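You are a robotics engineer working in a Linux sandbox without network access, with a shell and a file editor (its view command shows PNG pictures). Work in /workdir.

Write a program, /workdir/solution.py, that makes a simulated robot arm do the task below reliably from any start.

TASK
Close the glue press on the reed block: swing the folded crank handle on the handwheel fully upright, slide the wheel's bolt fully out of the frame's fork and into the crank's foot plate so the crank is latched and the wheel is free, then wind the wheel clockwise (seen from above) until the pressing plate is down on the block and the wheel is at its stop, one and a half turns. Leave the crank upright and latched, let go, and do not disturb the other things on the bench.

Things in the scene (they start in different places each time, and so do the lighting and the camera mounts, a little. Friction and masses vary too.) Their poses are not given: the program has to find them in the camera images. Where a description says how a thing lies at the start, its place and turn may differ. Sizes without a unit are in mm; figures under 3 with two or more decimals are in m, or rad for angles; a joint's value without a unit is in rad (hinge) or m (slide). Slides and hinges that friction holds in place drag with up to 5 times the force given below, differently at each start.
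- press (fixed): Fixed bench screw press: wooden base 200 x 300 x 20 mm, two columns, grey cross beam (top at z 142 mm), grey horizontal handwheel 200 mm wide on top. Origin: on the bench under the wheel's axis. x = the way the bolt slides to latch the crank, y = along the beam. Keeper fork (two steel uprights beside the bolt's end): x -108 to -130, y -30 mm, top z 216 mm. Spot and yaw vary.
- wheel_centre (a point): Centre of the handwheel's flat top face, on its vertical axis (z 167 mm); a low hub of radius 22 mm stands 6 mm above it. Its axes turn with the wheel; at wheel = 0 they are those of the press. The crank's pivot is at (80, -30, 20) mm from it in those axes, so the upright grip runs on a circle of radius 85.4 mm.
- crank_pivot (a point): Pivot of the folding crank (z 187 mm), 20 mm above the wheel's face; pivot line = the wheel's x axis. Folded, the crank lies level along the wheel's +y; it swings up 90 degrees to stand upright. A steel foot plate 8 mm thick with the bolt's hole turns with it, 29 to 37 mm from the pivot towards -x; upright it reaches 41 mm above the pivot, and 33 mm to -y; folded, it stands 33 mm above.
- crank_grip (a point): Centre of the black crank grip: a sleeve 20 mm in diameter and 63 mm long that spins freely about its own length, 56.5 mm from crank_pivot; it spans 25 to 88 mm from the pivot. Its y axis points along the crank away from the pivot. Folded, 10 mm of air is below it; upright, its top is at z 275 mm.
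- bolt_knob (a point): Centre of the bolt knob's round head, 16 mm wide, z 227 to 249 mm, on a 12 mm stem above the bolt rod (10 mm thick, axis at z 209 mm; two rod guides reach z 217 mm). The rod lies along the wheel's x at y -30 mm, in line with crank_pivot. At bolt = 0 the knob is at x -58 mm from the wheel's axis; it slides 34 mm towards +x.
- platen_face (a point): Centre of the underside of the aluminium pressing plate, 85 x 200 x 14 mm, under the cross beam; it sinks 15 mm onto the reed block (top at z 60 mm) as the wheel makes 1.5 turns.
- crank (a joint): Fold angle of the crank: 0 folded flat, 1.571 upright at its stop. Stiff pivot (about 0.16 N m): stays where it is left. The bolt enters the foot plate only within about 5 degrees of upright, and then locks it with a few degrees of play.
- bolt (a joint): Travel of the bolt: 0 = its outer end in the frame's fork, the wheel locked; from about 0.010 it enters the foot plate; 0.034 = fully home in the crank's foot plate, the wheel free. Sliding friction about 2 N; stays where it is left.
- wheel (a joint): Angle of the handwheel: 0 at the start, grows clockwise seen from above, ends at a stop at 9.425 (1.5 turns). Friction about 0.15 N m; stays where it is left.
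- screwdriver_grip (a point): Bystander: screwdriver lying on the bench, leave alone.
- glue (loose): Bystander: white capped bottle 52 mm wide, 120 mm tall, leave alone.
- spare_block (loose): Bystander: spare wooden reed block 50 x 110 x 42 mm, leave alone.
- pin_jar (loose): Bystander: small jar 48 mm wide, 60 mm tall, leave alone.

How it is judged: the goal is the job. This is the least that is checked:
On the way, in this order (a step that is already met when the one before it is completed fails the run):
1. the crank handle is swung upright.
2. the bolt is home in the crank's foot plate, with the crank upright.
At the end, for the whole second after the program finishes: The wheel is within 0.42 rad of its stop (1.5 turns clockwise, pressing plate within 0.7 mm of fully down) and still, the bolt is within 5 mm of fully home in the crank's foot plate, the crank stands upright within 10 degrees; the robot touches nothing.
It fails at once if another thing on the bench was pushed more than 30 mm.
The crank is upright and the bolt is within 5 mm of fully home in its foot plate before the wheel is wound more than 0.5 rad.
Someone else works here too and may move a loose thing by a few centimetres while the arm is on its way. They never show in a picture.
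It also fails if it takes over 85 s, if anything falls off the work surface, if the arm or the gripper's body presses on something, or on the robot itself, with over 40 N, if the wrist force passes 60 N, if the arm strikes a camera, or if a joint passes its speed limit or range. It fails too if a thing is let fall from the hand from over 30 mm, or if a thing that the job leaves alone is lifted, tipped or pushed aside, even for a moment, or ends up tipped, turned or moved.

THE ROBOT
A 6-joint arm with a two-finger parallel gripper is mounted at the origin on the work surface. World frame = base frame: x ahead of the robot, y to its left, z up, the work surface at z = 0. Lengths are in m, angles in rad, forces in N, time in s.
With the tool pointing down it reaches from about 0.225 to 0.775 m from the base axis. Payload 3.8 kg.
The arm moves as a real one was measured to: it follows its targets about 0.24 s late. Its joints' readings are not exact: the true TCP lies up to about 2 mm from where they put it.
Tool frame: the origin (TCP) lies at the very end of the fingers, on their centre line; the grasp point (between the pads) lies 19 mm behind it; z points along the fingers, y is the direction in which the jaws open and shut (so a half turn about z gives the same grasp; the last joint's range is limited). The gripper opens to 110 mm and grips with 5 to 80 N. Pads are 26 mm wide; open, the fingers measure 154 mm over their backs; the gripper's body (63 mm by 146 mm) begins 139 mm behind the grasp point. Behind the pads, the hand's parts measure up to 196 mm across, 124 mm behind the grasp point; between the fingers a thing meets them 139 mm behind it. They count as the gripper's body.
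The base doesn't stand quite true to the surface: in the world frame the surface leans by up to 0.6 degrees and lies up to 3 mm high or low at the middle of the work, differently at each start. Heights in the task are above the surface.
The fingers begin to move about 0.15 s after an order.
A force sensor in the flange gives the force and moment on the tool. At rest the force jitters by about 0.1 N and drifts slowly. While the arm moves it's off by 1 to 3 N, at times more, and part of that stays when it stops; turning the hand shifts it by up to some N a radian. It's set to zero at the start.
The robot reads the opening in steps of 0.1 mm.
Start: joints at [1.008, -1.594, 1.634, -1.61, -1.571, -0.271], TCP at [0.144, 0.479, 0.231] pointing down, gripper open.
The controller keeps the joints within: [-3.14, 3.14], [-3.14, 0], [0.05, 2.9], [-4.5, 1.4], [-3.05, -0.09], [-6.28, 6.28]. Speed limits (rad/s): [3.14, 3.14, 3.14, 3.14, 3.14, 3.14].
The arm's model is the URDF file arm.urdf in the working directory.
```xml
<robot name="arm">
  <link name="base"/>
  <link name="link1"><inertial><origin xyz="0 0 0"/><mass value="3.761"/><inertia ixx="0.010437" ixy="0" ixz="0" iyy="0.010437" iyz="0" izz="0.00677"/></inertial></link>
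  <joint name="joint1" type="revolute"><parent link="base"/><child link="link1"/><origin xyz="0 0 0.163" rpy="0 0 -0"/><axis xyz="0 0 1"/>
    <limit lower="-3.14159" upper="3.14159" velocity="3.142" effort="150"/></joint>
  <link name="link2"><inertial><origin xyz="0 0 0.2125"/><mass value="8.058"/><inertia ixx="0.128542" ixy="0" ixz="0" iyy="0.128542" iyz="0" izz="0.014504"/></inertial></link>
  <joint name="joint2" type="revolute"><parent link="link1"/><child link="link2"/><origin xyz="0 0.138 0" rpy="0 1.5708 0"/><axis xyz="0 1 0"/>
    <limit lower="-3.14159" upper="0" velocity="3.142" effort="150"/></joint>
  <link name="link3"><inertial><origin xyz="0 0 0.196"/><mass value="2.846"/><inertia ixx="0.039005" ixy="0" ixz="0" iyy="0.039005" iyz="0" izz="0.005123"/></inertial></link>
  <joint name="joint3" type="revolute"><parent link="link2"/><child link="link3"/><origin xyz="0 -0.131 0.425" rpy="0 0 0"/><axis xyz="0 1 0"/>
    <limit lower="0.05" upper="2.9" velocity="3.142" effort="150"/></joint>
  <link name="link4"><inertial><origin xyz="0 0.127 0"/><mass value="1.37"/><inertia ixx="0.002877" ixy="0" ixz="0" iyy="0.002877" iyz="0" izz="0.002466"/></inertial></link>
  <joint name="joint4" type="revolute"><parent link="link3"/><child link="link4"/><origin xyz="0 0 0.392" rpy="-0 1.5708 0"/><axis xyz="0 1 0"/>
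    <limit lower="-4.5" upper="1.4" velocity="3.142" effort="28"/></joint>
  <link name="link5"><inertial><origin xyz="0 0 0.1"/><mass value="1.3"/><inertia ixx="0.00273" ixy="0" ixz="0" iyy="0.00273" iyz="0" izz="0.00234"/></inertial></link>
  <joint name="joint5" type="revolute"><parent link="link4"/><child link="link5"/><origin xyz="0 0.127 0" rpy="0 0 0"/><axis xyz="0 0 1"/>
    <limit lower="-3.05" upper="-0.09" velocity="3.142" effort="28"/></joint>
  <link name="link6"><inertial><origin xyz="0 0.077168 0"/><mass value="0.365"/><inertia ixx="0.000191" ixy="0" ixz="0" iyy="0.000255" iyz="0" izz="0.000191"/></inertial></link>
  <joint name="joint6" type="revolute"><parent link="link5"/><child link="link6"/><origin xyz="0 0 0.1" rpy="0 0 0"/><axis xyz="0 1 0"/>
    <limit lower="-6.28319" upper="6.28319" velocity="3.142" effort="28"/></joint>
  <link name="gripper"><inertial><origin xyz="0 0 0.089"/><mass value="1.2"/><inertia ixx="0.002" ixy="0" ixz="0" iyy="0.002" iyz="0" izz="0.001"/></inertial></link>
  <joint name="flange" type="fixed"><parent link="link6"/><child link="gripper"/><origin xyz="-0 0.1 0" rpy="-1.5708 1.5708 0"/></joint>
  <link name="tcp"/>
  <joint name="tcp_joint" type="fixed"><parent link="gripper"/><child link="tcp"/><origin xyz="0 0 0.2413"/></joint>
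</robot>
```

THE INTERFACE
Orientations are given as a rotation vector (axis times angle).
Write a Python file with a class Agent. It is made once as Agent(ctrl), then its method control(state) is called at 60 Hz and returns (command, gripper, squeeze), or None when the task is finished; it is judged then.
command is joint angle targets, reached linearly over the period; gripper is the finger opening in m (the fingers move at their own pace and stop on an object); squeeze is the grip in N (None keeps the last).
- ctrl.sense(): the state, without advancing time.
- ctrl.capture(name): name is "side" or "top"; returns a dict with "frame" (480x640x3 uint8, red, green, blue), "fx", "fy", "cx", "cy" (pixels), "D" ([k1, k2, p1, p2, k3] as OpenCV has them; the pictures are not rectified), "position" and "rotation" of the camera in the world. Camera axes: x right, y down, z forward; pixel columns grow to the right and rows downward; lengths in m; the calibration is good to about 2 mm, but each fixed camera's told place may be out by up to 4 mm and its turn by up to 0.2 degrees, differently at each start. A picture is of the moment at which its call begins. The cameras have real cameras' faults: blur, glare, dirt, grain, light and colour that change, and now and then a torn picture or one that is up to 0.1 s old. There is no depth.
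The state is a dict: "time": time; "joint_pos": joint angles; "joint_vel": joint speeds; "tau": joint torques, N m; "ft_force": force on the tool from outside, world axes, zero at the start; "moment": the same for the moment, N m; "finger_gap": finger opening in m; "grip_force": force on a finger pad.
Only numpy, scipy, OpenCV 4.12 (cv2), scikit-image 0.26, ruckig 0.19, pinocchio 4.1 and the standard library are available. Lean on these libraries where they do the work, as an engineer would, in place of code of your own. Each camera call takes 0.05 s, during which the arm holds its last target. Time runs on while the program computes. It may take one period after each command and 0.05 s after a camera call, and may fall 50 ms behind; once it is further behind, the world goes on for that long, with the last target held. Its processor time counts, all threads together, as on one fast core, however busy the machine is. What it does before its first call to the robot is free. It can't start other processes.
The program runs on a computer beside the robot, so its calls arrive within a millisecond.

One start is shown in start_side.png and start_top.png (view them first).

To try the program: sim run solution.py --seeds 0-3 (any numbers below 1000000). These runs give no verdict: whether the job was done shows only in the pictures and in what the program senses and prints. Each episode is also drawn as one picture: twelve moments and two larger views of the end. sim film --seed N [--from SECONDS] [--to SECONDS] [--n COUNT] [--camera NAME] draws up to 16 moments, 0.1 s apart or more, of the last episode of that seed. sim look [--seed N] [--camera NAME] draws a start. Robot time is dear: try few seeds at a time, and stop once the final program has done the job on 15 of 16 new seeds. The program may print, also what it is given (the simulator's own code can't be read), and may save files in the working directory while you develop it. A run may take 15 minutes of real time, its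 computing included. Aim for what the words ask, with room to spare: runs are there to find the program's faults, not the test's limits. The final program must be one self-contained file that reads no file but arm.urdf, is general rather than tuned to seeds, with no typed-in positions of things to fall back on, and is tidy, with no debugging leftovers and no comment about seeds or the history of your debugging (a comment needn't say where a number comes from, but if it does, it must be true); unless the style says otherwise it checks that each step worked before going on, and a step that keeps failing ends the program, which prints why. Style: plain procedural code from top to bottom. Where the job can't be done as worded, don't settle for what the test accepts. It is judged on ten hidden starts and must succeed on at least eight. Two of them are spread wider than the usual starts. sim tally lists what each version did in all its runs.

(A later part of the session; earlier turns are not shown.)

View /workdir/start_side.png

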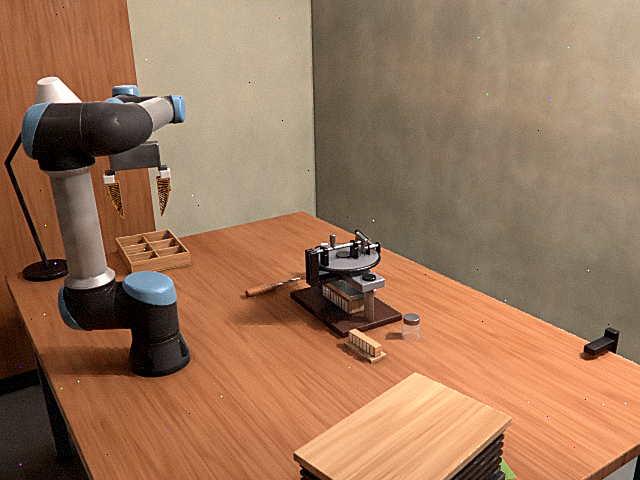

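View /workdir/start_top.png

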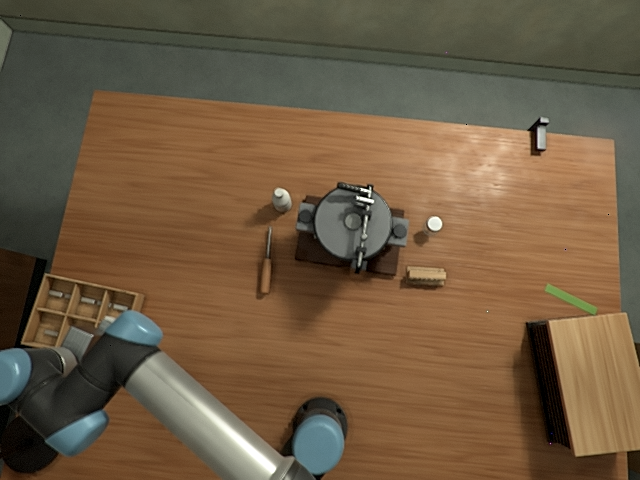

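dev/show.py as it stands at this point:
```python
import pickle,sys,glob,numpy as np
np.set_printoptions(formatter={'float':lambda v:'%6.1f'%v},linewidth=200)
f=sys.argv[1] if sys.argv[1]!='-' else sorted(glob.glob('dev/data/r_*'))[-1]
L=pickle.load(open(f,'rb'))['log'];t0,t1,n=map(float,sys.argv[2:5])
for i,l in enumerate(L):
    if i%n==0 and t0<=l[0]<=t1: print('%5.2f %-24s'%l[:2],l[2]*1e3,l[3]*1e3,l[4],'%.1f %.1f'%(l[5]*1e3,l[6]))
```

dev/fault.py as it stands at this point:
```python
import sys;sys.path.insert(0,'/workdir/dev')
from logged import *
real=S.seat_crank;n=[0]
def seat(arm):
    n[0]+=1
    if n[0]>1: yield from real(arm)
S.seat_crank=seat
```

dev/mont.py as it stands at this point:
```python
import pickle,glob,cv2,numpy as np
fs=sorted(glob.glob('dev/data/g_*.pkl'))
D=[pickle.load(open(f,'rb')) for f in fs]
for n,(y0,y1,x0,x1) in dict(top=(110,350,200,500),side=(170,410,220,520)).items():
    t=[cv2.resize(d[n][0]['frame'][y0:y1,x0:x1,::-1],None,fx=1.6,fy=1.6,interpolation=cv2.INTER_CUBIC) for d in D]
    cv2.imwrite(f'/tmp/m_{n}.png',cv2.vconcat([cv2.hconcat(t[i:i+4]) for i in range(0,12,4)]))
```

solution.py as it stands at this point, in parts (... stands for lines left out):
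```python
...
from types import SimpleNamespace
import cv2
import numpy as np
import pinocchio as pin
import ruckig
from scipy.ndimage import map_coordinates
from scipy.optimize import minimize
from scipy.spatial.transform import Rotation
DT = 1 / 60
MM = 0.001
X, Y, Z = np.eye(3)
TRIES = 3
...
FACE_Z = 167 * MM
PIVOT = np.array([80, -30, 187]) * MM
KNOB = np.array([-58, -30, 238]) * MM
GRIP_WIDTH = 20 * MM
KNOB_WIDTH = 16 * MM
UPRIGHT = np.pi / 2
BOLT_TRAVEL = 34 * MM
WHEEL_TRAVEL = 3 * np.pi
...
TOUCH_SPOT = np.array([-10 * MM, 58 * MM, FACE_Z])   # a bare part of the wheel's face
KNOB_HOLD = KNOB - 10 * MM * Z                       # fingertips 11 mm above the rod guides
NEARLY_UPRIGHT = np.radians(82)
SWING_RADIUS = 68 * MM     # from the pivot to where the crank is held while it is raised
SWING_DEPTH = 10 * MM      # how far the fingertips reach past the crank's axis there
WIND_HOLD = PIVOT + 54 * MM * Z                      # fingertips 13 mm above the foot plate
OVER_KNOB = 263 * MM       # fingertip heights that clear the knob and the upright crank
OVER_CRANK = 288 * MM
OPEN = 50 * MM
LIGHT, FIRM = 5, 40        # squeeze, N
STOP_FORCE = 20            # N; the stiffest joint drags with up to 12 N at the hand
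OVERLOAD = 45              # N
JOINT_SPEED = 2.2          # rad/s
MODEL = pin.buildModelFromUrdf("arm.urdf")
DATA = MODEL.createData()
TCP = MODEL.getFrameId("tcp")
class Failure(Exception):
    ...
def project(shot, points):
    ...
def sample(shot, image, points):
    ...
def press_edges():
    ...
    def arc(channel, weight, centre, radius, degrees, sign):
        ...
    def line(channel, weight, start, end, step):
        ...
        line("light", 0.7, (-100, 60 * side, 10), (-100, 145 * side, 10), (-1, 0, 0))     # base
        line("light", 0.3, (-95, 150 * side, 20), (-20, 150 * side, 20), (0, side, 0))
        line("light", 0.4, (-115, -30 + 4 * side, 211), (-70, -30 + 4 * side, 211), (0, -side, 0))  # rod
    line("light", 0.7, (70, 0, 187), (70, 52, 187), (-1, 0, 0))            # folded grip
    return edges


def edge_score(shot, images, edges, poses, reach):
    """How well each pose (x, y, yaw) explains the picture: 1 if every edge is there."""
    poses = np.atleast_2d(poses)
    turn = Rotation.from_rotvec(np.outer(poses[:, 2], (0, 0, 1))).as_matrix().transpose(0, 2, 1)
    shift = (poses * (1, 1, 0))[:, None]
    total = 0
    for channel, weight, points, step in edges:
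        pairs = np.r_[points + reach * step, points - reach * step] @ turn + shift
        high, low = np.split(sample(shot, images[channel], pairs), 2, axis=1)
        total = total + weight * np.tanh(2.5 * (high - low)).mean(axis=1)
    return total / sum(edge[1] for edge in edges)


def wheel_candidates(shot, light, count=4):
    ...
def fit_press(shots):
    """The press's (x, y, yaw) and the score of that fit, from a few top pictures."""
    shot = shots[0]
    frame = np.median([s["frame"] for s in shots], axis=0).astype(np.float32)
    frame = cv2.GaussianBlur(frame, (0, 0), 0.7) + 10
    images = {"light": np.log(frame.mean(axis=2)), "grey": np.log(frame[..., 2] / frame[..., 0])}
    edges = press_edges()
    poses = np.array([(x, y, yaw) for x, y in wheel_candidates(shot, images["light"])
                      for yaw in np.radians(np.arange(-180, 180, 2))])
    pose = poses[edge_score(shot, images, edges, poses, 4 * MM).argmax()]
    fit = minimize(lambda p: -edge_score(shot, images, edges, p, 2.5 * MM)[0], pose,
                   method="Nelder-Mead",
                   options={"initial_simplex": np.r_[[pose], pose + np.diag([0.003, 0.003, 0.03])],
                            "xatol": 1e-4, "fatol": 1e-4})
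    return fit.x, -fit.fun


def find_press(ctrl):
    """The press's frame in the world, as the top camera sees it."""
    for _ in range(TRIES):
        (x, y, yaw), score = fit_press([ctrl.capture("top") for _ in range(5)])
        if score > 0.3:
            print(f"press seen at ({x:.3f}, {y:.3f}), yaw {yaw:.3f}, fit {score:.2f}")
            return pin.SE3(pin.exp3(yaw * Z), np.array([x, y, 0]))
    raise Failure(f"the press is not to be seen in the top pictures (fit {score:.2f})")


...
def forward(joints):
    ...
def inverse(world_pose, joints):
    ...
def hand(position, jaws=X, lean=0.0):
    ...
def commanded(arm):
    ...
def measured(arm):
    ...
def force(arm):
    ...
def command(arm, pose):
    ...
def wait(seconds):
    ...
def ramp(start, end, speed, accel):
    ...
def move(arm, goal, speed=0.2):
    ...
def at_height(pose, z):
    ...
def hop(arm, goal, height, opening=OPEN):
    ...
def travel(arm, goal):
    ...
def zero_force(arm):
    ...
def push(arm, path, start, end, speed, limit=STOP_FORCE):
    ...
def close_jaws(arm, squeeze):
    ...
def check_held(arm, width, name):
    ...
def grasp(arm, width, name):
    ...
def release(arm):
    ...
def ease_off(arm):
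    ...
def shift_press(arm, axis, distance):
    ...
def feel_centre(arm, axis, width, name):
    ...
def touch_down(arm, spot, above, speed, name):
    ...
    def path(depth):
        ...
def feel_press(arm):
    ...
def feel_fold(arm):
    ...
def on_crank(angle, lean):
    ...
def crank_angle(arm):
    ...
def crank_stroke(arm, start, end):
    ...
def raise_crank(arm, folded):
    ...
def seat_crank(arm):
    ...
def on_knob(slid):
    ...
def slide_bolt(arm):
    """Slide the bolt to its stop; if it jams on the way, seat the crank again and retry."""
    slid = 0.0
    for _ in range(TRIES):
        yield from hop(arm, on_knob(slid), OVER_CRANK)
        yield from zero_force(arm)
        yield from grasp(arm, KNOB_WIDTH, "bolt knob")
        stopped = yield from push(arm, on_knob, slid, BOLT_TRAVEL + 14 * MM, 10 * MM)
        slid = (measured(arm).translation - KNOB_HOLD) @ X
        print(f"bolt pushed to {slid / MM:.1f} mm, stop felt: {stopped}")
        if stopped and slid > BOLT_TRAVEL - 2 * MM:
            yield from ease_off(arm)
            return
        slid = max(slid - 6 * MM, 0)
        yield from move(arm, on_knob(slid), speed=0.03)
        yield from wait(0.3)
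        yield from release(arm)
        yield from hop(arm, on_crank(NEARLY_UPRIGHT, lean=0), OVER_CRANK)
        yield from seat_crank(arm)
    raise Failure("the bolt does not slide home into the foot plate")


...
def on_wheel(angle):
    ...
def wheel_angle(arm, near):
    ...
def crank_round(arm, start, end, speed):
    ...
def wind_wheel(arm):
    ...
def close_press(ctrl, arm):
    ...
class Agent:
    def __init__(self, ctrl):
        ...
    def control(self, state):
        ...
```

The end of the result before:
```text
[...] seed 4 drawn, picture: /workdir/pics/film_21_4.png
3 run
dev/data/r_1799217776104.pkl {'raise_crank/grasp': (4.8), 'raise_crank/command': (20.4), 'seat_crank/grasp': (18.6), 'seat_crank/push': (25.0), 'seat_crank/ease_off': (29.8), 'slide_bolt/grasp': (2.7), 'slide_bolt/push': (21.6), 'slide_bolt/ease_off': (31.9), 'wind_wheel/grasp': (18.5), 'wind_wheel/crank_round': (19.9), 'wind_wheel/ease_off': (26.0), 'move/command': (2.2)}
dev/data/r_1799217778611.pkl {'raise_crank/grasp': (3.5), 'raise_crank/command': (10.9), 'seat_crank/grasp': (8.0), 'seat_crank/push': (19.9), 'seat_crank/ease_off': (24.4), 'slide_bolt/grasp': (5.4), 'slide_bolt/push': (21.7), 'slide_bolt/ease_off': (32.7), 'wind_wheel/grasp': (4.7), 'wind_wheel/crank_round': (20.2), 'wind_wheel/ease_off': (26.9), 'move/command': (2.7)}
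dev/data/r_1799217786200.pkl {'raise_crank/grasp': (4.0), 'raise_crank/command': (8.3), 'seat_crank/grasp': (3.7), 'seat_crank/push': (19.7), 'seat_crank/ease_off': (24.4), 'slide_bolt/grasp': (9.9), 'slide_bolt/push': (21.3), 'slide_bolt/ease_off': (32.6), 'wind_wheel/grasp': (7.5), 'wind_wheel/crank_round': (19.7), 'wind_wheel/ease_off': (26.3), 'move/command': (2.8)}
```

```bash
cd /workdir; python dev/show.py dev/data/r_1799217776104.pkl 19.5 48 15; python -c "
import pickle,numpy as np
for f in ('776104','778611'):
  L=pickle.load(open('dev/data/r_1799217%s.pkl'%f,'rb'))['log'];t=np.array([l[0] for l in L]);print([(round(t[i],2),round(t[i+1]-t[i],2),L[i][1]) for i in np.where(np.diff(t)>.02)[0]])"
```

```text
19.50 raise_crank/hop          [  80.0   32.3  263.0] [  79.7   34.0  262.0] [   0.1   -2.4   -0.6] 50.1 0.0
19.75 raise_crank/hop          [  80.0   30.4  263.0] [  80.3   31.9  262.1] [   0.2   -2.4    1.3] 50.1 0.0
20.00 raise_crank/hop          [  80.0   29.7  263.0] [  80.6   30.4  262.4] [  -0.0   -1.1    1.3] 50.1 0.0
20.25 raise_crank/hop          [  80.0   29.7  249.2] [  80.2   29.9  262.3] [   0.5   -2.7    1.0] 50.1 0.0
20.50 raise_crank/hop          [  80.0   29.7  206.8] [  80.4   29.7  243.5] [   0.1   -2.2    2.7] 50.1 0.0
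20.75 raise_crank/feel_centre  [  80.0   29.7  198.1] [  80.2   29.7  210.4] [  -0.2   -3.0    0.4] 50.1 0.0
21.00 raise_crank/feel_centre  [  80.0   29.7  198.1] [  80.0   29.7  199.8] [   0.9   -2.0    1.0] 50.1 0.0
21.25 raise_crank/feel_centre  [  80.0   29.7  198.1] [  80.0   29.7  198.3] [   0.6   -2.6    1.1] 50.1 0.0
21.50 raise_crank/feel_centre  [  80.0   29.7  198.1] [  80.0   29.7  198.1] [  -0.1   -0.1    0.2] 50.1 0.0
21.75 raise_crank/feel_centre  [  80.0   29.7  198.1] [  80.9   29.8  198.5] [  10.0   -1.3   -0.4] 22.0 5.0
22.00 raise_crank/feel_centre  [  81.0   29.7  198.1] [  81.0   29.8  198.5] [  10.2   -1.5   -0.8] 21.8 5.0
22.25 raise_crank/feel_centre  [  82.5   29.7  198.1] [  82.0   29.8  198.5] [   9.7   -1.1   -0.8] 19.8 5.0
22.50 raise_crank/feel_centre  [  83.3   29.7  198.1] [  82.8   29.8  198.4] [   2.6    0.3    1.2] 19.5 5.0
22.75 raise_crank/feel_centre  [  83.4   29.7  198.1] [  83.2   29.7  198.3] [  -1.2    1.3    2.2] 19.5 5.0
23.00 raise_crank/wait         [  80.0   29.7  198.1] [  80.0   29.7  198.3] [  -1.7    1.1    2.2] 19.5 5.0
23.25 raise_crank/grasp        [  80.0   29.7  198.1] [  80.0   29.7  198.3] [  -2.0    1.6    2.3] 17.8 40.0
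23.50 raise_crank/grasp        [  80.0   29.7  198.1] [  79.9   29.7  198.3] [  -1.7    1.1    2.1] 17.8 40.0
23.75 raise_crank/command      [  80.0   29.7  198.3] [  79.9   29.7  198.3] [  -1.8    1.6    2.3] 17.8 40.0
24.00 raise_crank/command      [  80.0   28.7  202.6] [  79.8   29.8  198.5] [  -0.2    0.3   -3.3] 17.8 40.0
24.25 raise_crank/command      [  80.0   25.9  210.9] [  79.8   29.0  201.9] [  -0.1    3.7   -5.6] 17.9 40.0
24.50 raise_crank/command      [  80.0   21.7  219.0] [  79.7   26.0  209.3] [  -1.9    4.6   -3.8] 17.9 40.0
24.75 raise_crank/command      [  80.0   16.8  225.8] [  79.6   22.1  217.2] [  -2.9    6.1   -2.4] 17.9 40.0
25.00 raise_crank/command      [  80.0   14.4  228.5] [  79.4   17.7  224.0] [  -4.2    7.3   -2.5] 17.9 40.0
25.25 raise_crank/wait         [  80.0   14.3  228.6] [  79.3   15.5  227.1] [  -3.8    5.5   -5.2] 17.9 40.0
25.50 raise_crank/wait         [  80.0   14.3  228.6] [  79.3   15.1  227.6] [  -4.6    4.4   -6.3] 17.9 40.0
25.75 raise_crank/release      [  80.0   14.3  228.6] [  80.0   14.4  228.4] [   0.4    0.2   -1.1] 37.3 0.0
26.00 raise_crank/move         [  80.0   14.3  228.6] [  80.0   14.3  228.6] [   0.2    0.1   -1.2] 49.9 0.0
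26.25 raise_crank/move         [  80.0   12.5  229.1] [  79.9   13.7  228.4] [   0.3   -0.9   -0.9] 50.1 0.0
26.50 raise_crank/move         [  80.0    9.4  230.0] [  79.6   10.9  226.3] [  -0.3    0.4   -0.3] 50.1 0.0
26.75 raise_crank/wait         [  80.0    8.9  230.2] [  80.0    9.2  227.0] [   0.6    0.6   -0.7] 50.1 0.0
27.00 raise_crank/grasp        [  80.0    8.9  230.2] [  80.1    9.0  229.6] [   0.4   -0.3   -0.4] 50.1 0.0
27.25 raise_crank/grasp        [  80.0    8.9  230.2] [  80.0    8.9  230.1] [   0.2   -0.1   -0.4] 24.1 0.0
27.50 raise_crank/command      [  80.0    8.9  230.2] [  79.8    8.9  230.1] [  -2.4    0.8   -0.2] 17.7 40.0
27.75 raise_crank/command      [  80.0    7.3  231.5] [  79.7    8.8  230.1] [  -3.2    0.9   -0.5] 17.7 40.0
28.00 raise_crank/command      [  80.0    1.5  235.8] [  79.8    7.7  230.9] [  -4.0    8.1   -1.8] 17.7 40.0
28.25 raise_crank/command      [  80.0   -6.1  240.0] [  79.7    2.0  235.0] [  -8.6   12.0    5.1] 17.7 40.0
28.50 raise_crank/command      [  80.0  -14.3  242.9] [  79.6   -5.3  239.3] [ -10.2   13.6    9.4] 17.7 40.0
28.75 raise_crank/command      [  80.0  -19.7  244.2] [  79.3  -13.1  242.5] [ -11.0   11.2   10.7] 17.7 40.0
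29.00 raise_crank/wait         [  80.0  -20.5  244.3] [  79.1  -18.2  244.2] [ -11.5    9.6    8.4] 17.7 40.0
29.25 raise_crank/wait         [  80.0  -20.5  244.3] [  79.1  -19.4  244.5] [ -11.5    9.8    6.2] 17.7 40.0
29.50 raise_crank/release      [  80.0  -20.5  244.3] [  79.1  -19.5  244.5] [ -11.5    9.1    5.8] 17.7 40.0
29.75 raise_crank/release      [  80.0  -20.5  244.3] [  80.0  -20.5  244.3] [   0.7   -0.1   -0.9] 49.5 0.0
30.00 seat_crank/move          [  80.0  -21.2  244.4] [  80.0  -20.6  244.3] [   0.2   -0.7   -0.8] 50.1 0.0
30.25 seat_crank/zero_force    [  80.0  -21.9  244.4] [  79.9  -21.4  244.0] [  -0.2    0.3   -0.8] 50.1 0.0
30.50 seat_crank/zero_force    [  80.0  -21.9  244.4] [  80.0  -21.7  244.4] [  -0.1   -0.1   -1.5] 50.1 0.0
30.75 seat_crank/zero_force    [  80.0  -21.9  244.4] [  80.0  -21.9  244.4] [   0.3   -0.2   -0.9] 50.1 0.0
31.00 seat_crank/grasp         [  80.0  -21.9  244.4] [  80.0  -21.9  244.4] [   0.1   -0.1   -0.1] 50.1 0.0
31.25 seat_crank/grasp         [  80.0  -21.9  244.4] [  79.1  -21.9  244.4] [  -9.1    1.7    3.0] 17.8 40.0
31.50 seat_crank/push          [  80.0  -22.1  244.5] [  79.1  -21.9  244.4] [  -8.8    1.7    3.2] 17.8 40.0
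31.75 seat_crank/push          [  80.0  -23.7  244.7] [  79.1  -22.1  244.4] [  -9.2    3.6    2.7] 17.8 40.0
32.00 seat_crank/push          [  80.0  -25.6  244.8] [  79.1  -22.9  244.4] [ -10.3    7.5    3.1] 17.8 40.0
32.25 seat_crank/push          [  80.0  -27.4  244.9] [  79.0  -24.8  244.7] [ -10.9    7.5    3.3] 17.8 40.0
32.50 seat_crank/push          [  80.0  -29.3  245.0] [  79.0  -26.7  244.8] [ -11.5    7.1    3.7] 17.8 40.0
32.75 seat_crank/push          [  80.0  -31.2  245.0] [  79.0  -28.5  244.9] [ -11.6    8.0    4.8] 17.8 40.0
33.00 seat_crank/push          [  80.0  -33.1  244.9] [  78.9  -30.4  245.0] [ -12.3    7.3    4.8] 17.8 40.0
33.25 seat_crank/push          [  80.0  -35.0  244.8] [  78.9  -32.3  244.9] [ -12.1    7.6    4.8] 17.8 40.0
33.50 seat_crank/push          [  80.0  -36.8  244.6] [  78.9  -33.7  244.8] [ -13.9   11.9    6.6] 17.8 40.0
33.75 seat_crank/ease_off      [  80.0  -38.2  244.4] [  78.8  -34.3  244.7] [ -14.7   20.1    7.6] 17.8 40.0
34.00 seat_crank/ease_off      [  78.8  -34.2  244.7] [  78.7  -34.1  244.7] [ -12.0   17.1    6.6] 17.8 40.0
34.25 seat_crank/ease_off      [  78.8  -34.2  244.7] [  79.0  -34.5  244.8] [   0.3    0.1   -0.6] 43.7 0.0
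34.50 slide_bolt/hop           [  78.8  -34.2  245.5] [  78.9  -34.3  244.7] [  -0.1   -0.1   -0.3] 49.9 0.0
34.75 slide_bolt/hop           [  78.8  -34.2  273.0] [  78.8  -34.2  248.9] [  -0.2   -0.1   -1.3] 50.1 0.0
35.00 slide_bolt/hop           [  78.8  -34.2  288.0] [  79.1  -34.4  273.2] [   0.5    0.4   -0.2] 50.1 0.0
35.25 slide_bolt/hop           [  62.5  -33.7  288.0] [  77.9  -34.3  285.6] [   0.4    0.2   -0.9] 50.1 0.0
35.50 slide_bolt/hop           [  13.9  -32.2  288.0] [  56.7  -33.9  287.8] [  -0.0    0.0   -0.3] 50.1 0.0
35.75 slide_bolt/hop           [ -35.7  -30.7  288.0] [  12.6  -32.8  288.8] [   0.9   -1.6   -0.6] 50.1 0.0
36.00 slide_bolt/hop           [ -57.9  -30.0  288.0] [ -33.3  -31.3  288.9] [   0.6    0.6    0.8] 50.1 0.0
36.25 slide_bolt/hop           [ -58.0  -30.0  278.7] [ -53.9  -30.3  288.1] [   0.0    0.6    0.3] 50.1 0.0
36.50 slide_bolt/hop           [ -58.0  -30.0  238.2] [ -57.2  -30.3  273.0] [  -0.9   -1.0    1.3] 50.1 0.0
36.75 slide_bolt/zero_force    [ -58.0  -30.0  228.0] [ -57.8  -30.2  241.2] [  -0.2   -0.3   -0.8] 50.1 0.0
37.00 slide_bolt/zero_force    [ -58.0  -30.0  228.0] [ -58.0  -30.0  230.0] [  -0.5   -0.3   -0.2] 50.1 0.0
37.25 slide_bolt/zero_force    [ -58.0  -30.0  228.0] [ -58.0  -30.0  228.2] [   0.4    0.1    0.2] 50.1 0.0
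37.50 slide_bolt/grasp         [ -58.0  -30.0  228.0] [ -58.0  -30.0  228.0] [   0.2   -0.1   -0.1] 50.1 0.0
37.75 slide_bolt/grasp         [ -58.0  -30.0  228.0] [ -58.1  -30.0  228.0] [  -1.1   -0.1    0.2] 12.5 40.0
38.00 slide_bolt/push          [ -57.7  -30.0  228.0] [ -58.1  -30.0  228.0] [  -1.2   -0.0    0.2] 12.5 40.0
38.25 slide_bolt/push          [ -55.5  -30.0  228.0] [ -57.7  -30.0  228.0] [  -3.0    0.4    1.5] 12.5 40.0
38.50 slide_bolt/push          [ -53.0  -30.0  228.0] [ -55.6  -30.0  228.0] [  -3.1    0.2    1.1] 12.5 40.0
38.75 slide_bolt/push          [ -50.5  -30.0  228.0] [ -53.2  -30.0  228.0] [  -3.2    0.5    0.7] 12.5 40.0
39.00 slide_bolt/push          [ -48.0  -30.0  228.0] [ -50.7  -30.0  228.0] [  -3.7    0.0    1.3] 12.5 40.0
39.25 slide_bolt/push          [ -45.5  -30.0  228.0] [ -48.2  -30.1  228.1] [  -3.0    0.3    1.8] 12.5 40.0
39.50 slide_bolt/push          [ -43.0  -30.0  228.0] [ -45.7  -30.1  228.1] [  -3.1    0.1    1.2] 12.5 40.0
39.75 slide_bolt/push          [ -40.5  -30.0  228.0] [ -43.2  -30.1  228.1] [  -3.4   -0.6    1.9] 12.5 40.0
40.00 slide_bolt/push          [ -38.0  -30.0  228.0] [ -40.7  -30.2  228.1] [  -3.8   -0.3    1.9] 12.5 40.0
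40.25 slide_bolt/push          [ -35.5  -30.0  228.0] [ -38.2  -30.2  228.1] [  -3.6   -0.7    1.9] 12.5 40.0
40.50 slide_bolt/push          [ -33.0  -30.0  228.0] [ -35.7  -30.2  228.2] [  -3.3   -1.2    1.8] 12.5 40.0
40.75 slide_bolt/push          [ -30.5  -30.0  228.0] [ -33.2  -30.2  228.2] [  -3.7   -1.0    2.3] 12.5 40.0
41.00 slide_bolt/push          [ -28.0  -30.0  228.0] [ -30.7  -30.3  228.2] [  -3.1   -1.3    2.7] 12.5 40.0
41.25 slide_bolt/push          [ -25.5  -30.0  228.0] [ -28.2  -30.3  228.2] [  -3.1   -1.4    2.8] 12.5 40.0
41.50 slide_bolt/push          [ -23.0  -30.0  228.0] [ -25.7  -30.3  228.2] [  -3.3   -1.3    2.1] 12.5 40.0
41.75 slide_bolt/ease_off      [ -20.7  -30.0  228.0] [ -24.7  -30.6  228.2] [ -20.9   -1.1    9.1] 12.5 40.0
42.00 slide_bolt/ease_off      [ -24.7  -30.6  228.2] [ -24.7  -30.8  228.2] [ -24.2    0.5   10.0] 12.5 40.0
42.25 slide_bolt/ease_off      [ -24.7  -30.6  228.2] [ -24.4  -30.6  228.3] [  -0.3   -0.4   -0.5] 32.5 0.0
42.50 wind_wheel/hop           [ -24.7  -30.6  228.4] [ -24.7  -30.6  228.2] [  -0.5   -0.0   -0.5] 49.9 0.0
42.75 wind_wheel/hop           [ -24.7  -30.6  253.0] [ -24.8  -30.5  230.7] [  -0.5   -0.2   -1.3] 50.1 0.0
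43.00 wind_wheel/hop           [ -24.7  -30.6  286.4] [ -24.5  -30.8  256.7] [  -1.1    0.2   -1.4] 50.1 0.0
43.25 wind_wheel/hop           [ -21.6  -30.6  288.0] [ -24.5  -30.8  281.7] [  -0.1   -0.2    0.0] 50.1 0.0
43.50 wind_wheel/hop           [  16.9  -30.4  288.0] [ -16.5  -30.7  287.3] [  -1.6   -0.6   -0.4] 50.1 0.0
43.75 wind_wheel/hop           [  65.2  -30.1  288.0] [  19.8  -30.9  288.5] [  -0.6   -0.5    0.8] 50.1 0.0
44.00 wind_wheel/hop           [  80.0  -30.0  288.0] [  61.6  -30.7  288.4] [  -0.1   -0.9    0.1] 50.1 0.0
44.25 wind_wheel/hop           [  80.0  -30.0  271.9] [  77.3  -30.2  287.0] [  -0.6    0.1    0.4] 50.1 0.0
44.50 wind_wheel/hop           [  80.0  -30.0  242.1] [  79.9  -30.2  267.8] [   0.4    0.6   -0.3] 50.1 0.0
44.75 wind_wheel/zero_force    [  80.0  -30.0  241.0] [  80.0  -30.0  246.3] [  -0.3   -0.5   -0.2] 50.1 0.0
45.00 wind_wheel/zero_force    [  80.0  -30.0  241.0] [  80.0  -30.0  241.7] [  -0.5    0.1   -0.4] 50.1 0.0
45.25 wind_wheel/grasp         [  80.0  -30.0  241.0] [  80.0  -30.0  241.1] [   0.0   -0.0   -0.0] 50.1 0.0
45.50 wind_wheel/grasp         [  80.0  -30.0  241.0] [  80.0  -30.0  241.0] [  -0.3    0.3    0.4] 24.1 0.0
45.75 wind_wheel/crank_round   [  80.0  -30.0  241.0] [  79.2  -30.1  241.0] [  -8.4    1.4    2.5] 17.9 40.0
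46.00 wind_wheel/crank_round   [  79.3  -31.9  241.0] [  79.5  -30.4  240.9] [  -6.9    1.2    1.9] 17.9 40.0
46.25 wind_wheel/crank_round   [  76.2  -38.5  241.0] [  79.0  -32.3  240.8] [  -3.7    4.4    0.5] 17.9 40.0
46.50 wind_wheel/crank_round   [  69.7  -49.4  241.0] [  75.9  -38.9  240.9] [  -0.0    2.9   -1.3] 17.9 40.0
46.75 wind_wheel/crank_round   [  58.8  -62.0  241.0] [  69.2  -49.7  240.9] [   1.7    2.1   -1.4] 17.9 40.0
47.00 wind_wheel/crank_round   [  45.3  -72.4  241.0] [  58.5  -61.8  241.0] [   3.2    1.0   -2.5] 17.9 40.0
47.25 wind_wheel/crank_round   [  30.0  -80.0  241.0] [  45.1  -72.0  241.0] [   3.1   -0.3   -2.3] 17.9 40.0
47.50 wind_wheel/crank_round   [  13.5  -84.4  241.0] [  29.8  -79.6  241.0] [   3.5   -0.6   -3.9] 17.9 40.0
47.75 wind_wheel/crank_round   [  -3.5  -85.4  241.0] [  13.4  -83.9  241.1] [   3.0   -1.2   -2.9] 17.9 40.0
48.00 wind_wheel/crank_round   [ -20.4  -83.0  241.0] [  -3.6  -84.9  241.1] [   2.5   -1.9   -4.0] 17.9 40.0
[(np.float64(0.1), np.float64(1.67), 'feel_press/travel')]
[(np.float64(0.1), np.float64(1.49), 'feel_press/travel')]
```

```bash
cd /workdir; sed -i 's/slid > BOLT_TRAVEL - 2 \* MM/slid > BOLT_TRAVEL - 4 * MM/' solution.py
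cat > dev/margin.py <<'E'
import sys,glob,pickle;sys.path.insert(0,'.')
import numpy as np,cv2,solution as S
rng=np.random.default_rng(0);es=S.edge_score;rec=[]
def spy(*a):
    r=es(*a)
    if len(r)>1:rec[:]=[a[3],r]
    return r
S.edge_score=spy
for f in sorted(glob.glob('dev/data/g_*')):
    d=pickle.load(open(f,'rb'))['top'];p,s=S.fit_press(d);P,r=rec
    wrong=(np.hypot(*(P[:,:2]-p[:2]).T)>.03)|(abs(P[:,2]-p[2])>.2);o='%.2f coarse %.2f wrong %.2f'%(s,r.max(),r[wrong].max())
    u,v=S.project(d[0],np.r_[p[:2],.1]);m=np.zeros((480,640),'u1');cv2.circle(m,(int(u),int(v)),80,1,-1)
    o+=' erased %.2f'%S.fit_press([dict(d[0],frame=cv2.inpaint(d[0]['frame'],m,3,0))])[1]
    yy,xx=np.mgrid[:480,:640];g=.6*np.exp(-((xx-u-15)**2+(yy-v)**2)/2/50**2)[...,None]
    q,t=S.fit_press([dict(k,frame=(cv2.GaussianBlur(k['frame'],(0,0),1.2)*(1-g)+255*g+rng.normal(0,8,(480,640,3))).clip(0,255)) for k in d])
    print(o,'| blur+glare %.2f'%t,((q-p)*[1e3,1e3,57]).round(1))
E
python dev/margin.py; sim run dev/fault.py --seeds 9
```

```text
0.60 coarse 0.68 wrong 0.59 erased 0.20 | blur+glare 0.20 [0.3 0.5 0.2]
0.70 coarse 0.78 wrong 0.63 erased 0.19 | blur+glare 0.22 [-1.1  1.2 -0.2]
0.54 coarse 0.63 wrong 0.50 erased 0.16 | blur+glare 0.19 [-0.2 -0.1 -0.1]
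0.52 coarse 0.61 wrong 0.49 erased 0.18 | blur+glare 0.17 [-0.6 -0.2 -0.1]
0.66 coarse 0.72 wrong 0.61 erased 0.16 | blur+glare 0.24 [0.3 0.4 0. ]
0.69 coarse 0.69 wrong 0.57 erased 0.18 | blur+glare 0.24 [-0.8 -0.   0. ]
0.64 coarse 0.70 wrong 0.55 erased 0.14 | blur+glare 0.23 [-1.5 -0.2  0.1]
0.60 coarse 0.66 wrong 0.57 erased 0.17 | blur+glare 0.24 [-0.3 -0.2 -0.3]
0.67 coarse 0.72 wrong 0.63 erased 0.19 | blur+glare 0.23 [-0.5 -0.3 -0.1]
0.45 coarse 0.53 wrong 0.44 erased 0.08 | blur+glare 0.18 [ 0.2  0.1 -0.2]
0.58 coarse 0.68 wrong 0.55 erased 0.18 | blur+glare 0.22 [-3.   1.7  0.5]
0.61 coarse 0.65 wrong 0.54 erased 0.13 | blur+glare 0.25 [-0.   0.2  0. ]
seed 9: ran (70.0 s, 0.15 s of it while the program computed)
  peaks (forces smoothed over 0.04 s; joint_speed as a share of its limit): {'wrist_N': 27.64, 'joint_speed': 0.45}
  printed:
    press seen at (0.621, -0.064), yaw 0.512, fit 0.61
    bolt knob felt -0.2 mm off
    wheel's face felt -0.4 mm off
    crank lies at 11.8 degrees
    crank grip felt -1.1 mm off
    bolt pushed to 12.2 mm, stop felt: True
    crank pushed to 90.0 degrees, stop felt: True
    bolt pushed to 34.0 mm, stop felt: True
    wheel wound to 9.454 rad, stop felt: True
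    done: crank upright and latched, wheel at its stop
    /workdir/dev/data/r_1799217910819.pkl
seed 9 drawn, picture: /workdir/pics/film_22_9.png
1 run
```

```bash
cd /workdir; python - <<'E'
s=open('solution.py').read()
def rep(a,b):
    global s
    assert s.count(a)==1,a
    s=s.replace(a,b)
rep('''poses, reach):
    """How well each pose (x, y, yaw) explains the picture: 1 if every edge is there."""''','''poses, reach, gain=2.5):
    """How well each pose (x, y, yaw) explains the picture: 1 if every edge is there.

    The higher the gain, the less the edges' contrast matters and the more only its sign.
    """''')
rep("np.tanh(2.5 * (high","np.tanh(gain * (high")
rep("return fit.x, -fit.fun","return fit.x, edge_score(shot, images, edges, fit.x, 3 * MM, gain=50)[0]")
open('solution.py','w').write(s)
E
sed -i 's/def spy(\*a):/def spy(*a,**k):/; s/r=es(\*a)/r=es(*a,**k)/' dev/margin.py; python dev/margin.py
```

```text
0.86 coarse 0.68 wrong 0.59 erased 0.50 | blur+glare 0.85 [0.3 0.5 0.2]
0.93 coarse 0.78 wrong 0.63 erased 0.47 | blur+glare 0.93 [-1.1  1.2 -0.2]
0.87 coarse 0.63 wrong 0.50 erased 0.22 | blur+glare 0.90 [-0.2 -0.1 -0.1]
0.94 coarse 0.61 wrong 0.49 erased 0.47 | blur+glare 0.93 [-0.6 -0.2 -0.1]
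0.93 coarse 0.72 wrong 0.61 erased 0.20 | blur+glare 0.93 [0.3 0.4 0. ]
0.94 coarse 0.69 wrong 0.57 erased 0.30 | blur+glare 0.90 [-0.8 -0.   0. ]
0.90 coarse 0.70 wrong 0.55 erased 0.30 | blur+glare 0.89 [-1.5 -0.2  0.1]
0.93 coarse 0.66 wrong 0.57 erased 0.33 | blur+glare 0.92 [-0.3 -0.2 -0.3]
0.87 coarse 0.72 wrong 0.63 erased 0.31 | blur+glare 0.92 [-0.5 -0.3 -0.1]
0.90 coarse 0.53 wrong 0.44 erased 0.30 | blur+glare 0.89 [ 0.2  0.1 -0.2]
0.87 coarse 0.68 wrong 0.55 erased 0.24 | blur+glare 0.93 [-3.   1.7  0.5]
0.93 coarse 0.65 wrong 0.54 erased 0.27 | blur+glare 0.96 [-0.   0.2  0. ]
```

```bash
cd /workdir; sed -i 's/if score > 0.3:/if score > 0.65:/' solution.py; sed -n '1,58p;150,480p' solution.py; sim run solution.py --seeds 100-107
```

```text
"""Close the glue press: raise the crank, latch it with the bolt, wind the wheel to its stop.

The top camera finds the press, and light touches correct that estimate in y, z and x.
Each part is then driven along its own path until the force sensor feels its end stop, and the
place of that stop shows whether the step worked.

The steps are generators that yield once per control period; close_press() is the whole job.
"""
from types import SimpleNamespace

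import cv2
import numpy as np
import pinocchio as pin
import ruckig
from scipy.ndimage import map_coordinates
from scipy.optimize import minimize
from scipy.spatial.transform import Rotation

DT = 1 / 60
MM = 0.001
X, Y, Z = np.eye(3)
TRIES = 3

# The press, in its own frame, with the wheel at 0.
FACE_Z = 167 * MM
PIVOT = np.array([80, -30, 187]) * MM
KNOB = np.array([-58, -30, 238]) * MM
GRIP_WIDTH = 20 * MM
KNOB_WIDTH = 16 * MM
UPRIGHT = np.pi / 2
BOLT_TRAVEL = 34 * MM
WHEEL_TRAVEL = 3 * np.pi

# How the hand works on it.
TOUCH_SPOT = np.array([-10 * MM, 58 * MM, FACE_Z])   # a bare part of the wheel's face
KNOB_HOLD = KNOB - 10 * MM * Z                       # fingertips 11 mm above the rod guides
NEARLY_UPRIGHT = np.radians(82)
SWING_RADIUS = 68 * MM     # from the pivot to where the crank is held while it is raised
SWING_DEPTH = 10 * MM      # how far the fingertips reach past the crank's axis there
WIND_HOLD = PIVOT + 54 * MM * Z                      # fingertips 13 mm above the foot plate
OVER_KNOB = 263 * MM       # fingertip heights that clear the knob and the upright crank
OVER_CRANK = 288 * MM
OPEN = 50 * MM
LIGHT, FIRM = 5, 40        # squeeze, N
STOP_FORCE = 20            # N; the stiffest joint drags with up to 12 N at the hand
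OVERLOAD = 45              # N
JOINT_SPEED = 2.2          # rad/s

MODEL = pin.buildModelFromUrdf("arm.urdf")
DATA = MODEL.createData()
TCP = MODEL.getFrameId("tcp")


class Failure(Exception):
    """A step cannot be completed; the message says why."""


# ---------------------------------------------------------------- finding the press
    pose = poses[edge_score(shot, images, edges, poses, 4 * MM).argmax()]
    fit = minimize(lambda p: -edge_score(shot, images, edges, p, 2.5 * MM)[0], pose,
                   method="Nelder-Mead",
                   options={"initial_simplex": np.r_[[pose], pose + np.diag([0.003, 0.003, 0.03])],
                            "xatol": 1e-4, "fatol": 1e-4})
    return fit.x, edge_score(shot, images, edges, fit.x, 3 * MM, gain=50)[0]


def find_press(ctrl):
    """The press's frame in the world, as the top camera sees it."""
    for _ in range(TRIES):
        (x, y, yaw), score = fit_press([ctrl.capture("top") for _ in range(5)])
        if score > 0.65:
            print(f"press seen at ({x:.3f}, {y:.3f}), yaw {yaw:.3f}, fit {score:.2f}")
            return pin.SE3(pin.exp3(yaw * Z), np.array([x, y, 0]))
    raise Failure(f"the press is not to be seen in the top pictures (fit {score:.2f})")


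# ---------------------------------------------------------------- moving the arm
# Poses, positions and forces are in the press's frame unless a name says otherwise.

def forward(joints):
    pin.framesForwardKinematics(MODEL, DATA, joints)
    return DATA.oMf[TCP].copy()


def inverse(world_pose, joints):
    for _ in range(60):
        error = pin.log6(forward(joints).actInv(world_pose)).vector
        if np.linalg.norm(error) < 1e-6:
            return joints
        step = np.linalg.solve(pin.computeFrameJacobian(MODEL, DATA, joints, TCP), error)
        joints = joints + step * min(1, 0.2 / np.abs(step).max())
    raise Failure(f"the arm cannot reach {world_pose.translation.round(3)}")


def hand(position, jaws=X, lean=0.0):
    """Tool pose, pointing down, with the jaws along an axis; lean tips the wrist towards +y."""
    down = np.column_stack([np.cross(jaws, -Z), jaws, -Z])
    return pin.SE3(pin.exp3(-lean * X) @ down, np.array(position))


def commanded(arm):
    return arm.press.actInv(forward(arm.joints))


def measured(arm):
    return arm.press.actInv(forward(arm.state["joint_pos"]))


def force(arm):
    return (arm.state["ft_force"] - arm.force_zero) @ arm.press.rotation


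def command(arm, pose):
    """Send the next tool pose of a path: in one period, or more if a joint would be too fast."""
    if np.linalg.norm(force(arm)) > OVERLOAD:
        raise Failure(f"the hand met a force of over {OVERLOAD} N")
    change = inverse(arm.press * pose, arm.joints) - arm.joints
    periods = int(np.abs(change).max() / (JOINT_SPEED * DT)) + 1
    for _ in range(periods):
        arm.joints = arm.joints + change / periods
        yield


def wait(seconds):
    for _ in range(round(seconds / DT)):
        yield


def ramp(start, end, speed, accel):
    """One value per period along a smooth move from start to end."""
    plan = ruckig.InputParameter(1)
    plan.current_position, plan.target_position = [start], [end]
    plan.max_velocity, plan.max_acceleration, plan.max_jerk = [speed], [accel], [10 * accel]
    trajectory = ruckig.Trajectory(1)
    ruckig.Ruckig(1).calculate(plan, trajectory)
    for tick in range(1, int(trajectory.duration / DT) + 2):
        yield trajectory.at_time(min(tick * DT, trajectory.duration))[0][0]


def move(arm, goal, speed=0.2):
    """Go to a pose in a straight line; a radian of turn is timed like 0.13 m of travel."""
    start = commanded(arm)
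    shift = goal.translation - start.translation
    turn = pin.log3(start.rotation.T @ goal.rotation)
    length = max(np.linalg.norm(shift), 0.13 * np.linalg.norm(turn), 1e-6)
    for share in ramp(0, 1, speed / length, 0.8 / length):
        yield from command(arm, pin.SE3(start.rotation @ pin.exp3(share * turn),
                                        start.translation + share * shift))


def at_height(pose, z):
    return pin.SE3(pose.rotation, np.r_[pose.translation[:2], z])


def hop(arm, goal, height, opening=OPEN):
    """Rise to a height, set the fingers while crossing over, and come straight down on the goal."""
    yield from move(arm, at_height(commanded(arm), height))
    arm.opening = opening
    yield from move(arm, at_height(goal, height))
    yield from move(arm, goal)


def travel(arm, goal):
    """Rise clear of everything on the bench and swing over to the goal in joint space."""
    yield from move(arm, at_height(commanded(arm), goal.translation[2]))
    start = arm.joints
    here, there = forward(start).translation, (arm.press * goal).translation
    facing = start + np.eye(6)[0] * (np.arctan2(there[1], there[0]) - np.arctan2(here[1], here[0]))
    change = inverse(arm.press * goal, facing) - start
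    span = np.abs(change).max()
    for share in ramp(0, 1, 1.2 / span, 2.5 / span):
        arm.joints = start + share * change
        yield


def zero_force(arm):
    """Let the free hand come to rest and take the sensor's reading as zero."""
    yield from wait(0.5)
    readings = []
    for _ in range(8):
        readings.append(arm.state["ft_force"])
        yield
    arm.force_zero = np.mean(readings, axis=0)


def push(arm, path, start, end, speed, limit=STOP_FORCE):
    """Follow path(s) from start to end; stop and return True if resisted by more than limit."""
    for s in ramp(start, end, speed, 5 * speed):
        pose = path(s)
        ahead = path(s + 1e-4).translation - pose.translation
        if -force(arm) @ ahead / np.linalg.norm(ahead) > limit:
            return True
        yield from command(arm, pose)
    return False


def close_jaws(arm, squeeze):
    arm.opening, arm.squeeze = 0.0, squeeze
    yield from wait(0.5)


def check_held(arm, width, name):
    gap = arm.state["finger_gap"]
    if not width - 8 * MM < gap < width + 4 * MM:
        raise Failure(f"the {name} is not between the fingers (gap {gap / MM:.1f} mm)")


def grasp(arm, width, name):
    yield from close_jaws(arm, FIRM)
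    check_held(arm, width, name)


def release(arm):
    arm.opening = OPEN
    yield from wait(0.45)
    if arm.state["finger_gap"] < OPEN - 10 * MM:
        raise Failure("the fingers do not open")


def ease_off(arm):
    """Take the strain out of the arm after pushing against a stop, and let go."""
    yield from move(arm, measured(arm))
    yield from release(arm)


# ---------------------------------------------------------------- feeling where the press is

def shift_press(arm, axis, distance):
    arm.press = arm.press * pin.SE3(np.eye(3), axis * distance)


def feel_centre(arm, axis, width, name):
    """Pinch a part lightly, give way until it lies centred, and move the press's frame with it."""
    yield from zero_force(arm)
    pose = commanded(arm)
    expected = pose.translation @ axis
    yield from close_jaws(arm, LIGHT)
    balanced = 0
    for _ in range(round(5 / DT)):
        side_force = force(arm) @ axis
        pose.translation += axis * side_force * 0.6 * MM * DT
        yield from command(arm, pose)
        balanced = balanced + 1 if abs(side_force) < 1.5 else 0
        if balanced >= 12:
            break
    else:
        raise Failure(f"the hand does not come to rest on the {name}")
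    check_held(arm, width, name)
    error = measured(arm).translation @ axis - expected
    print(f"{name} felt {error / MM:+.1f} mm off")
    shift_press(arm, axis, error)


def touch_down(arm, spot, above, speed, name):
    """Lower the closed fingertips on to something that lies at most `above` over a spot."""
    def path(depth):
        return hand(spot - depth * Z, jaws=-Y)

    yield from hop(arm, path(-above), OVER_KNOB, opening=0.0)
    yield from zero_force(arm)
    if not (yield from push(arm, path, -above, 12 * MM, speed, limit=3)):
        raise Failure(f"the {name} is not where the camera saw it")


def feel_press(arm):
    """Correct the press's frame: in y at the bolt knob, in z on the wheel's face."""
    at_knob = hand(KNOB_HOLD, jaws=-Y)
    arm.opening = OPEN
    yield from travel(arm, at_height(at_knob, OVER_CRANK))
    yield from move(arm, at_knob)
    yield from feel_centre(arm, Y, KNOB_WIDTH, "bolt knob")
    yield from release(arm)
    yield from touch_down(arm, TOUCH_SPOT, 10 * MM, 7 * MM, "wheel's face")
    error = measured(arm).translation[2] - FACE_Z
    print(f"wheel's face felt {error / MM:+.1f} mm off")
    shift_press(arm, Z, error)


def feel_fold(arm):
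    """The folded crank need not lie flat: get its angle from the height of the grip's top."""
    flat_top = PIVOT + SWING_RADIUS * Y + GRIP_WIDTH / 2 * Z
    yield from touch_down(arm, flat_top, 38 * MM, 10 * MM, "crank grip")
    yield from wait(0.25)    # the lagging arm may still press the crank down a little
    _, y, z = measured(arm).translation - PIVOT
    angle = max(np.arctan2(z, y) - np.arcsin(GRIP_WIDTH / 2 / np.hypot(y, z)), 0.0)
    print(f"crank lies at {np.degrees(angle):.1f} degrees")
    return angle


# ---------------------------------------------------------------- the crank

def on_crank(angle, lean):
    """Tool pose that holds the grip with the crank at a fold angle."""
    pose = hand(PIVOT + SWING_RADIUS * (np.cos(angle) * Y + np.sin(angle) * Z), lean=lean)
    return pose * pin.SE3(np.eye(3), SWING_DEPTH * Z)


def crank_angle(arm):
    _, y, z = measured(arm).act(-SWING_DEPTH * Z) - PIVOT
    return np.arctan2(z, y)


def crank_stroke(arm, start, end):
    """Path over the fold angle on which the hand turns with the crank, so nothing slips.

    Between start and end the hand leans only to the robot's side, where the arm has reach to spare.
    """
    robot_on_plus_y = arm.press.inverse().translation[1] > 0
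    vertical_at = end if robot_on_plus_y else start
    return lambda angle: on_crank(angle, lean=vertical_at - angle)


def raise_crank(arm, folded):
    """Bring the folded crank nearly upright in two strokes."""
    half = (folded + NEARLY_UPRIGHT) / 2
    yield from hop(arm, crank_stroke(arm, folded, half)(folded), OVER_KNOB)
    yield from feel_centre(arm, X, GRIP_WIDTH, "crank grip")
    for start, end in ((folded, half), (half, NEARLY_UPRIGHT)):
        path = crank_stroke(arm, start, end)
        yield from move(arm, path(start))
        yield from wait(0.3)
        yield from grasp(arm, GRIP_WIDTH, "crank grip")
        for angle in ramp(start, end, 0.6, 1.5):
            yield from command(arm, path(angle))
        yield from wait(0.4)
        check_held(arm, GRIP_WIDTH, "crank grip")
        yield from release(arm)


def seat_crank(arm):
    """Take the nearly upright crank and push it against its stop."""
    path = crank_stroke(arm, NEARLY_UPRIGHT, UPRIGHT)
    for _ in range(TRIES):
        yield from move(arm, path(NEARLY_UPRIGHT))
        yield from zero_force(arm)
        yield from grasp(arm, GRIP_WIDTH, "crank grip")
        stopped = yield from push(arm, path, NEARLY_UPRIGHT, UPRIGHT + 0.25, 0.13)
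        reached = crank_angle(arm)
        print(f"crank pushed to {np.degrees(reached):.1f} degrees, stop felt: {stopped}")
        yield from ease_off(arm)
        if stopped and reached > UPRIGHT - np.radians(5):
            return
    raise Failure("the crank does not come to its upright stop")


# ---------------------------------------------------------------- the bolt

def on_knob(slid):
    return hand(KNOB_HOLD + slid * X)


def slide_bolt(arm):
    """Slide the bolt to its stop; if it jams on the way, seat the crank again and retry."""
    slid = 0.0
    for _ in range(TRIES):
        yield from hop(arm, on_knob(slid), OVER_CRANK)
        yield from zero_force(arm)
        yield from grasp(arm, KNOB_WIDTH, "bolt knob")
        stopped = yield from push(arm, on_knob, slid, BOLT_TRAVEL + 14 * MM, 10 * MM)
        slid = (measured(arm).translation - KNOB_HOLD) @ X
        print(f"bolt pushed to {slid / MM:.1f} mm, stop felt: {stopped}")
        if stopped and slid > BOLT_TRAVEL - 4 * MM:
            yield from ease_off(arm)
            return
        slid = max(slid - 6 * MM, 0)
        yield from move(arm, on_knob(slid), speed=0.03)
        yield from wait(0.3)
        yield from release(arm)
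        yield from hop(arm, on_crank(NEARLY_UPRIGHT, lean=0), OVER_CRANK)
        yield from seat_crank(arm)
    raise Failure("the bolt does not slide home into the foot plate")


# ---------------------------------------------------------------- the wheel

def on_wheel(angle):
    """Tool pose that holds the upright grip; the sleeve spins, so the hand need not turn."""
    return hand(pin.exp3(-angle * Z) @ WIND_HOLD)


def wheel_angle(arm, near):
    """The wheel's angle according to the hand's place, in the turn closest to a known angle."""
    known, now = on_wheel(near).translation[:2], measured(arm).translation[:2]
    return near - np.angle(complex(*now) / complex(*known))


def crank_round(arm, start, end, speed):
    """Wind from start to end, or until the wheel resists; return (resisted, last angle sent).

seed 100: ran (63.04 s, 0.36 s of it while the program computed)
  peaks (forces smoothed over 0.04 s; joint_speed as a share of its limit): {'wrist_N': 31.68, 'joint_speed': 0.49}
  printed:
    press seen at (0.569, -0.062), yaw -0.525, fit 0.86
    bolt knob felt +5.6 mm off
    wheel's face felt -0.3 mm off
    crank lies at 14.9 degrees
    crank grip felt -1.2 mm off
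    crank pushed to 91.7 degrees, stop felt: True
    bolt pushed to 35.5 mm, stop felt: True
    wheel wound to 9.445 rad, stop felt: True
    done: crank upright and latched, wheel at its stop
seed 101: ran (63.77 s, 0.23 s of it while the program computed)
  peaks (forces smoothed over 0.04 s; joint_speed as a share of its limit): {'wrist_N': 29.95, 'joint_speed': 0.42}
  printed:
    press seen at (0.599, 0.085), yaw 0.519, fit 0.93
    bolt knob felt -0.4 mm off
    wheel's face felt -0.8 mm off
    crank lies at 6.1 degrees
    crank grip felt +1.4 mm off
    crank pushed to 94.5 degrees, stop felt: True
    bolt pushed to 33.3 mm, stop felt: True
    wheel wound to 9.453 rad, stop felt: True
    done: crank upright and latched, wheel at its stop
seed 102: ran (65.51 s, 0.23 s of it while the program computed)
  peaks (forces smoothed over 0.04 s; joint_speed as a share of its limit): {'wrist_N': 31.67, 'joint_speed': 0.49}
  printed:
    press seen at (0.580, -0.061), yaw -0.675, fit 0.96
    bolt knob felt -3.9 mm off
    wheel's face felt -1.1 mm off
    crank lies at 1.1 degrees
    crank grip felt +3.0 mm off
    crank pushed to 93.7 degrees, stop felt: True
    bolt pushed to 34.9 mm, stop felt: True
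    wheel wound to 9.455 rad, stop felt: True
    done: crank upright and latched, wheel at its stop
seed 103: ran (67.07 s, 0.37 s of it while the program computed)
  peaks (forces smoothed over 0.04 s; joint_speed as a share of its limit): {'wrist_N': 31.49, 'joint_speed': 0.44}
  printed:
    press seen at (0.541, -0.190), yaw -0.140, fit 0.95
    bolt knob felt -8.7 mm off
    wheel's face felt -1.5 mm off
    crank lies at 0.0 degrees
    crank grip felt +4.5 mm off
    crank pushed to 95.3 degrees, stop felt: True
    bolt pushed to 33.2 mm, stop felt: True
    wheel wound to 9.457 rad, stop felt: True
    done: crank upright and latched, wheel at its stop
seed 104: ran (65.76 s, 0.41 s of it while the program computed)
  peaks (forces smoothed over 0.04 s; joint_speed as a share of its limit): {'wrist_N': 32.73, 'joint_speed': 0.49}
  printed:
    press seen at (0.588, -0.008), yaw -0.530, fit 0.85
    bolt knob felt +1.0 mm off
    wheel's face felt -0.3 mm off
    crank lies at 3.0 degrees
    crank grip felt +7.6 mm off
    crank pushed to 93.4 degrees, stop felt: True
    bolt pushed to 35.1 mm, stop felt: True
    wheel wound to 9.460 rad, stop felt: True
    done: crank upright and latched, wheel at its stop
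seed 105: ran (63.83 s, 0.31 s of it while the program computed)
  peaks (forces smoothed over 0.04 s; joint_speed as a share of its limit): {'wrist_N': 32.0, 'joint_speed': 0.49}
  printed:
    press seen at (0.522, 0.228), yaw 0.038, fit 0.72
    bolt knob felt -4.6 mm off
    wheel's face felt +3.3 mm off
    crank lies at 8.7 degrees
    crank grip felt -3.5 mm off
    crank pushed to 92.9 degrees, stop felt: True
    bolt pushed to 34.9 mm, stop felt: True
    wheel wound to 9.449 rad, stop felt: True
    done: crank upright and latched, wheel at its stop
seed 106: ran (64.1 s, 0.18 s of it while the program computed)
  peaks (forces smoothed over 0.04 s; joint_speed as a share of its limit): {'wrist_N': 33.16, 'joint_speed': 0.43}
  printed:
    press seen at (0.485, -0.113), yaw -0.080, fit 0.92
    bolt knob felt +0.5 mm off
    wheel's face felt +0.2 mm off
    crank lies at 3.7 degrees
    crank grip felt +1.5 mm off
    crank pushed to 94.2 degrees, stop felt: True
    bolt pushed to 33.6 mm, stop felt: True
    wheel wound to 9.458 rad, stop felt: True
    done: crank upright and latched, wheel at its stop
seed 107: ran (62.73 s, 0.17 s of it while the program computed)
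  peaks (forces smoothed over 0.04 s; joint_speed as a share of its limit): {'wrist_N': 31.92, 'joint_speed': 0.49}
  printed:
    press seen at (0.541, -0.009), yaw -0.030, fit 0.97
    bolt knob felt +4.5 mm off
    wheel's face felt +0.3 mm off
    crank lies at 15.0 degrees
    crank grip felt +0.1 mm off
    crank pushed to 93.9 degrees, stop felt: True
    bolt pushed to 34.6 mm, stop felt: True
    wheel wound to 9.458 rad, stop felt: True
    done: crank upright and latched, wheel at its stop
seed 100 drawn, picture: /workdir/pics/film_30_100.png
seed 101 drawn, picture: /workdir/pics/film_30_101.png
seed 102 drawn, picture: /workdir/pics/film_30_102.png
seed 103 drawn, picture: /workdir/pics/film_30_103.png
seed 104 drawn, picture: /workdir/pics/film_30_104.png
seed 105 drawn, picture: /workdir/pics/film_30_105.png
seed 106 drawn, picture: /workdir/pics/film_30_106.png
seed 107 drawn, picture: /workdir/pics/film_30_107.png
8 run
```

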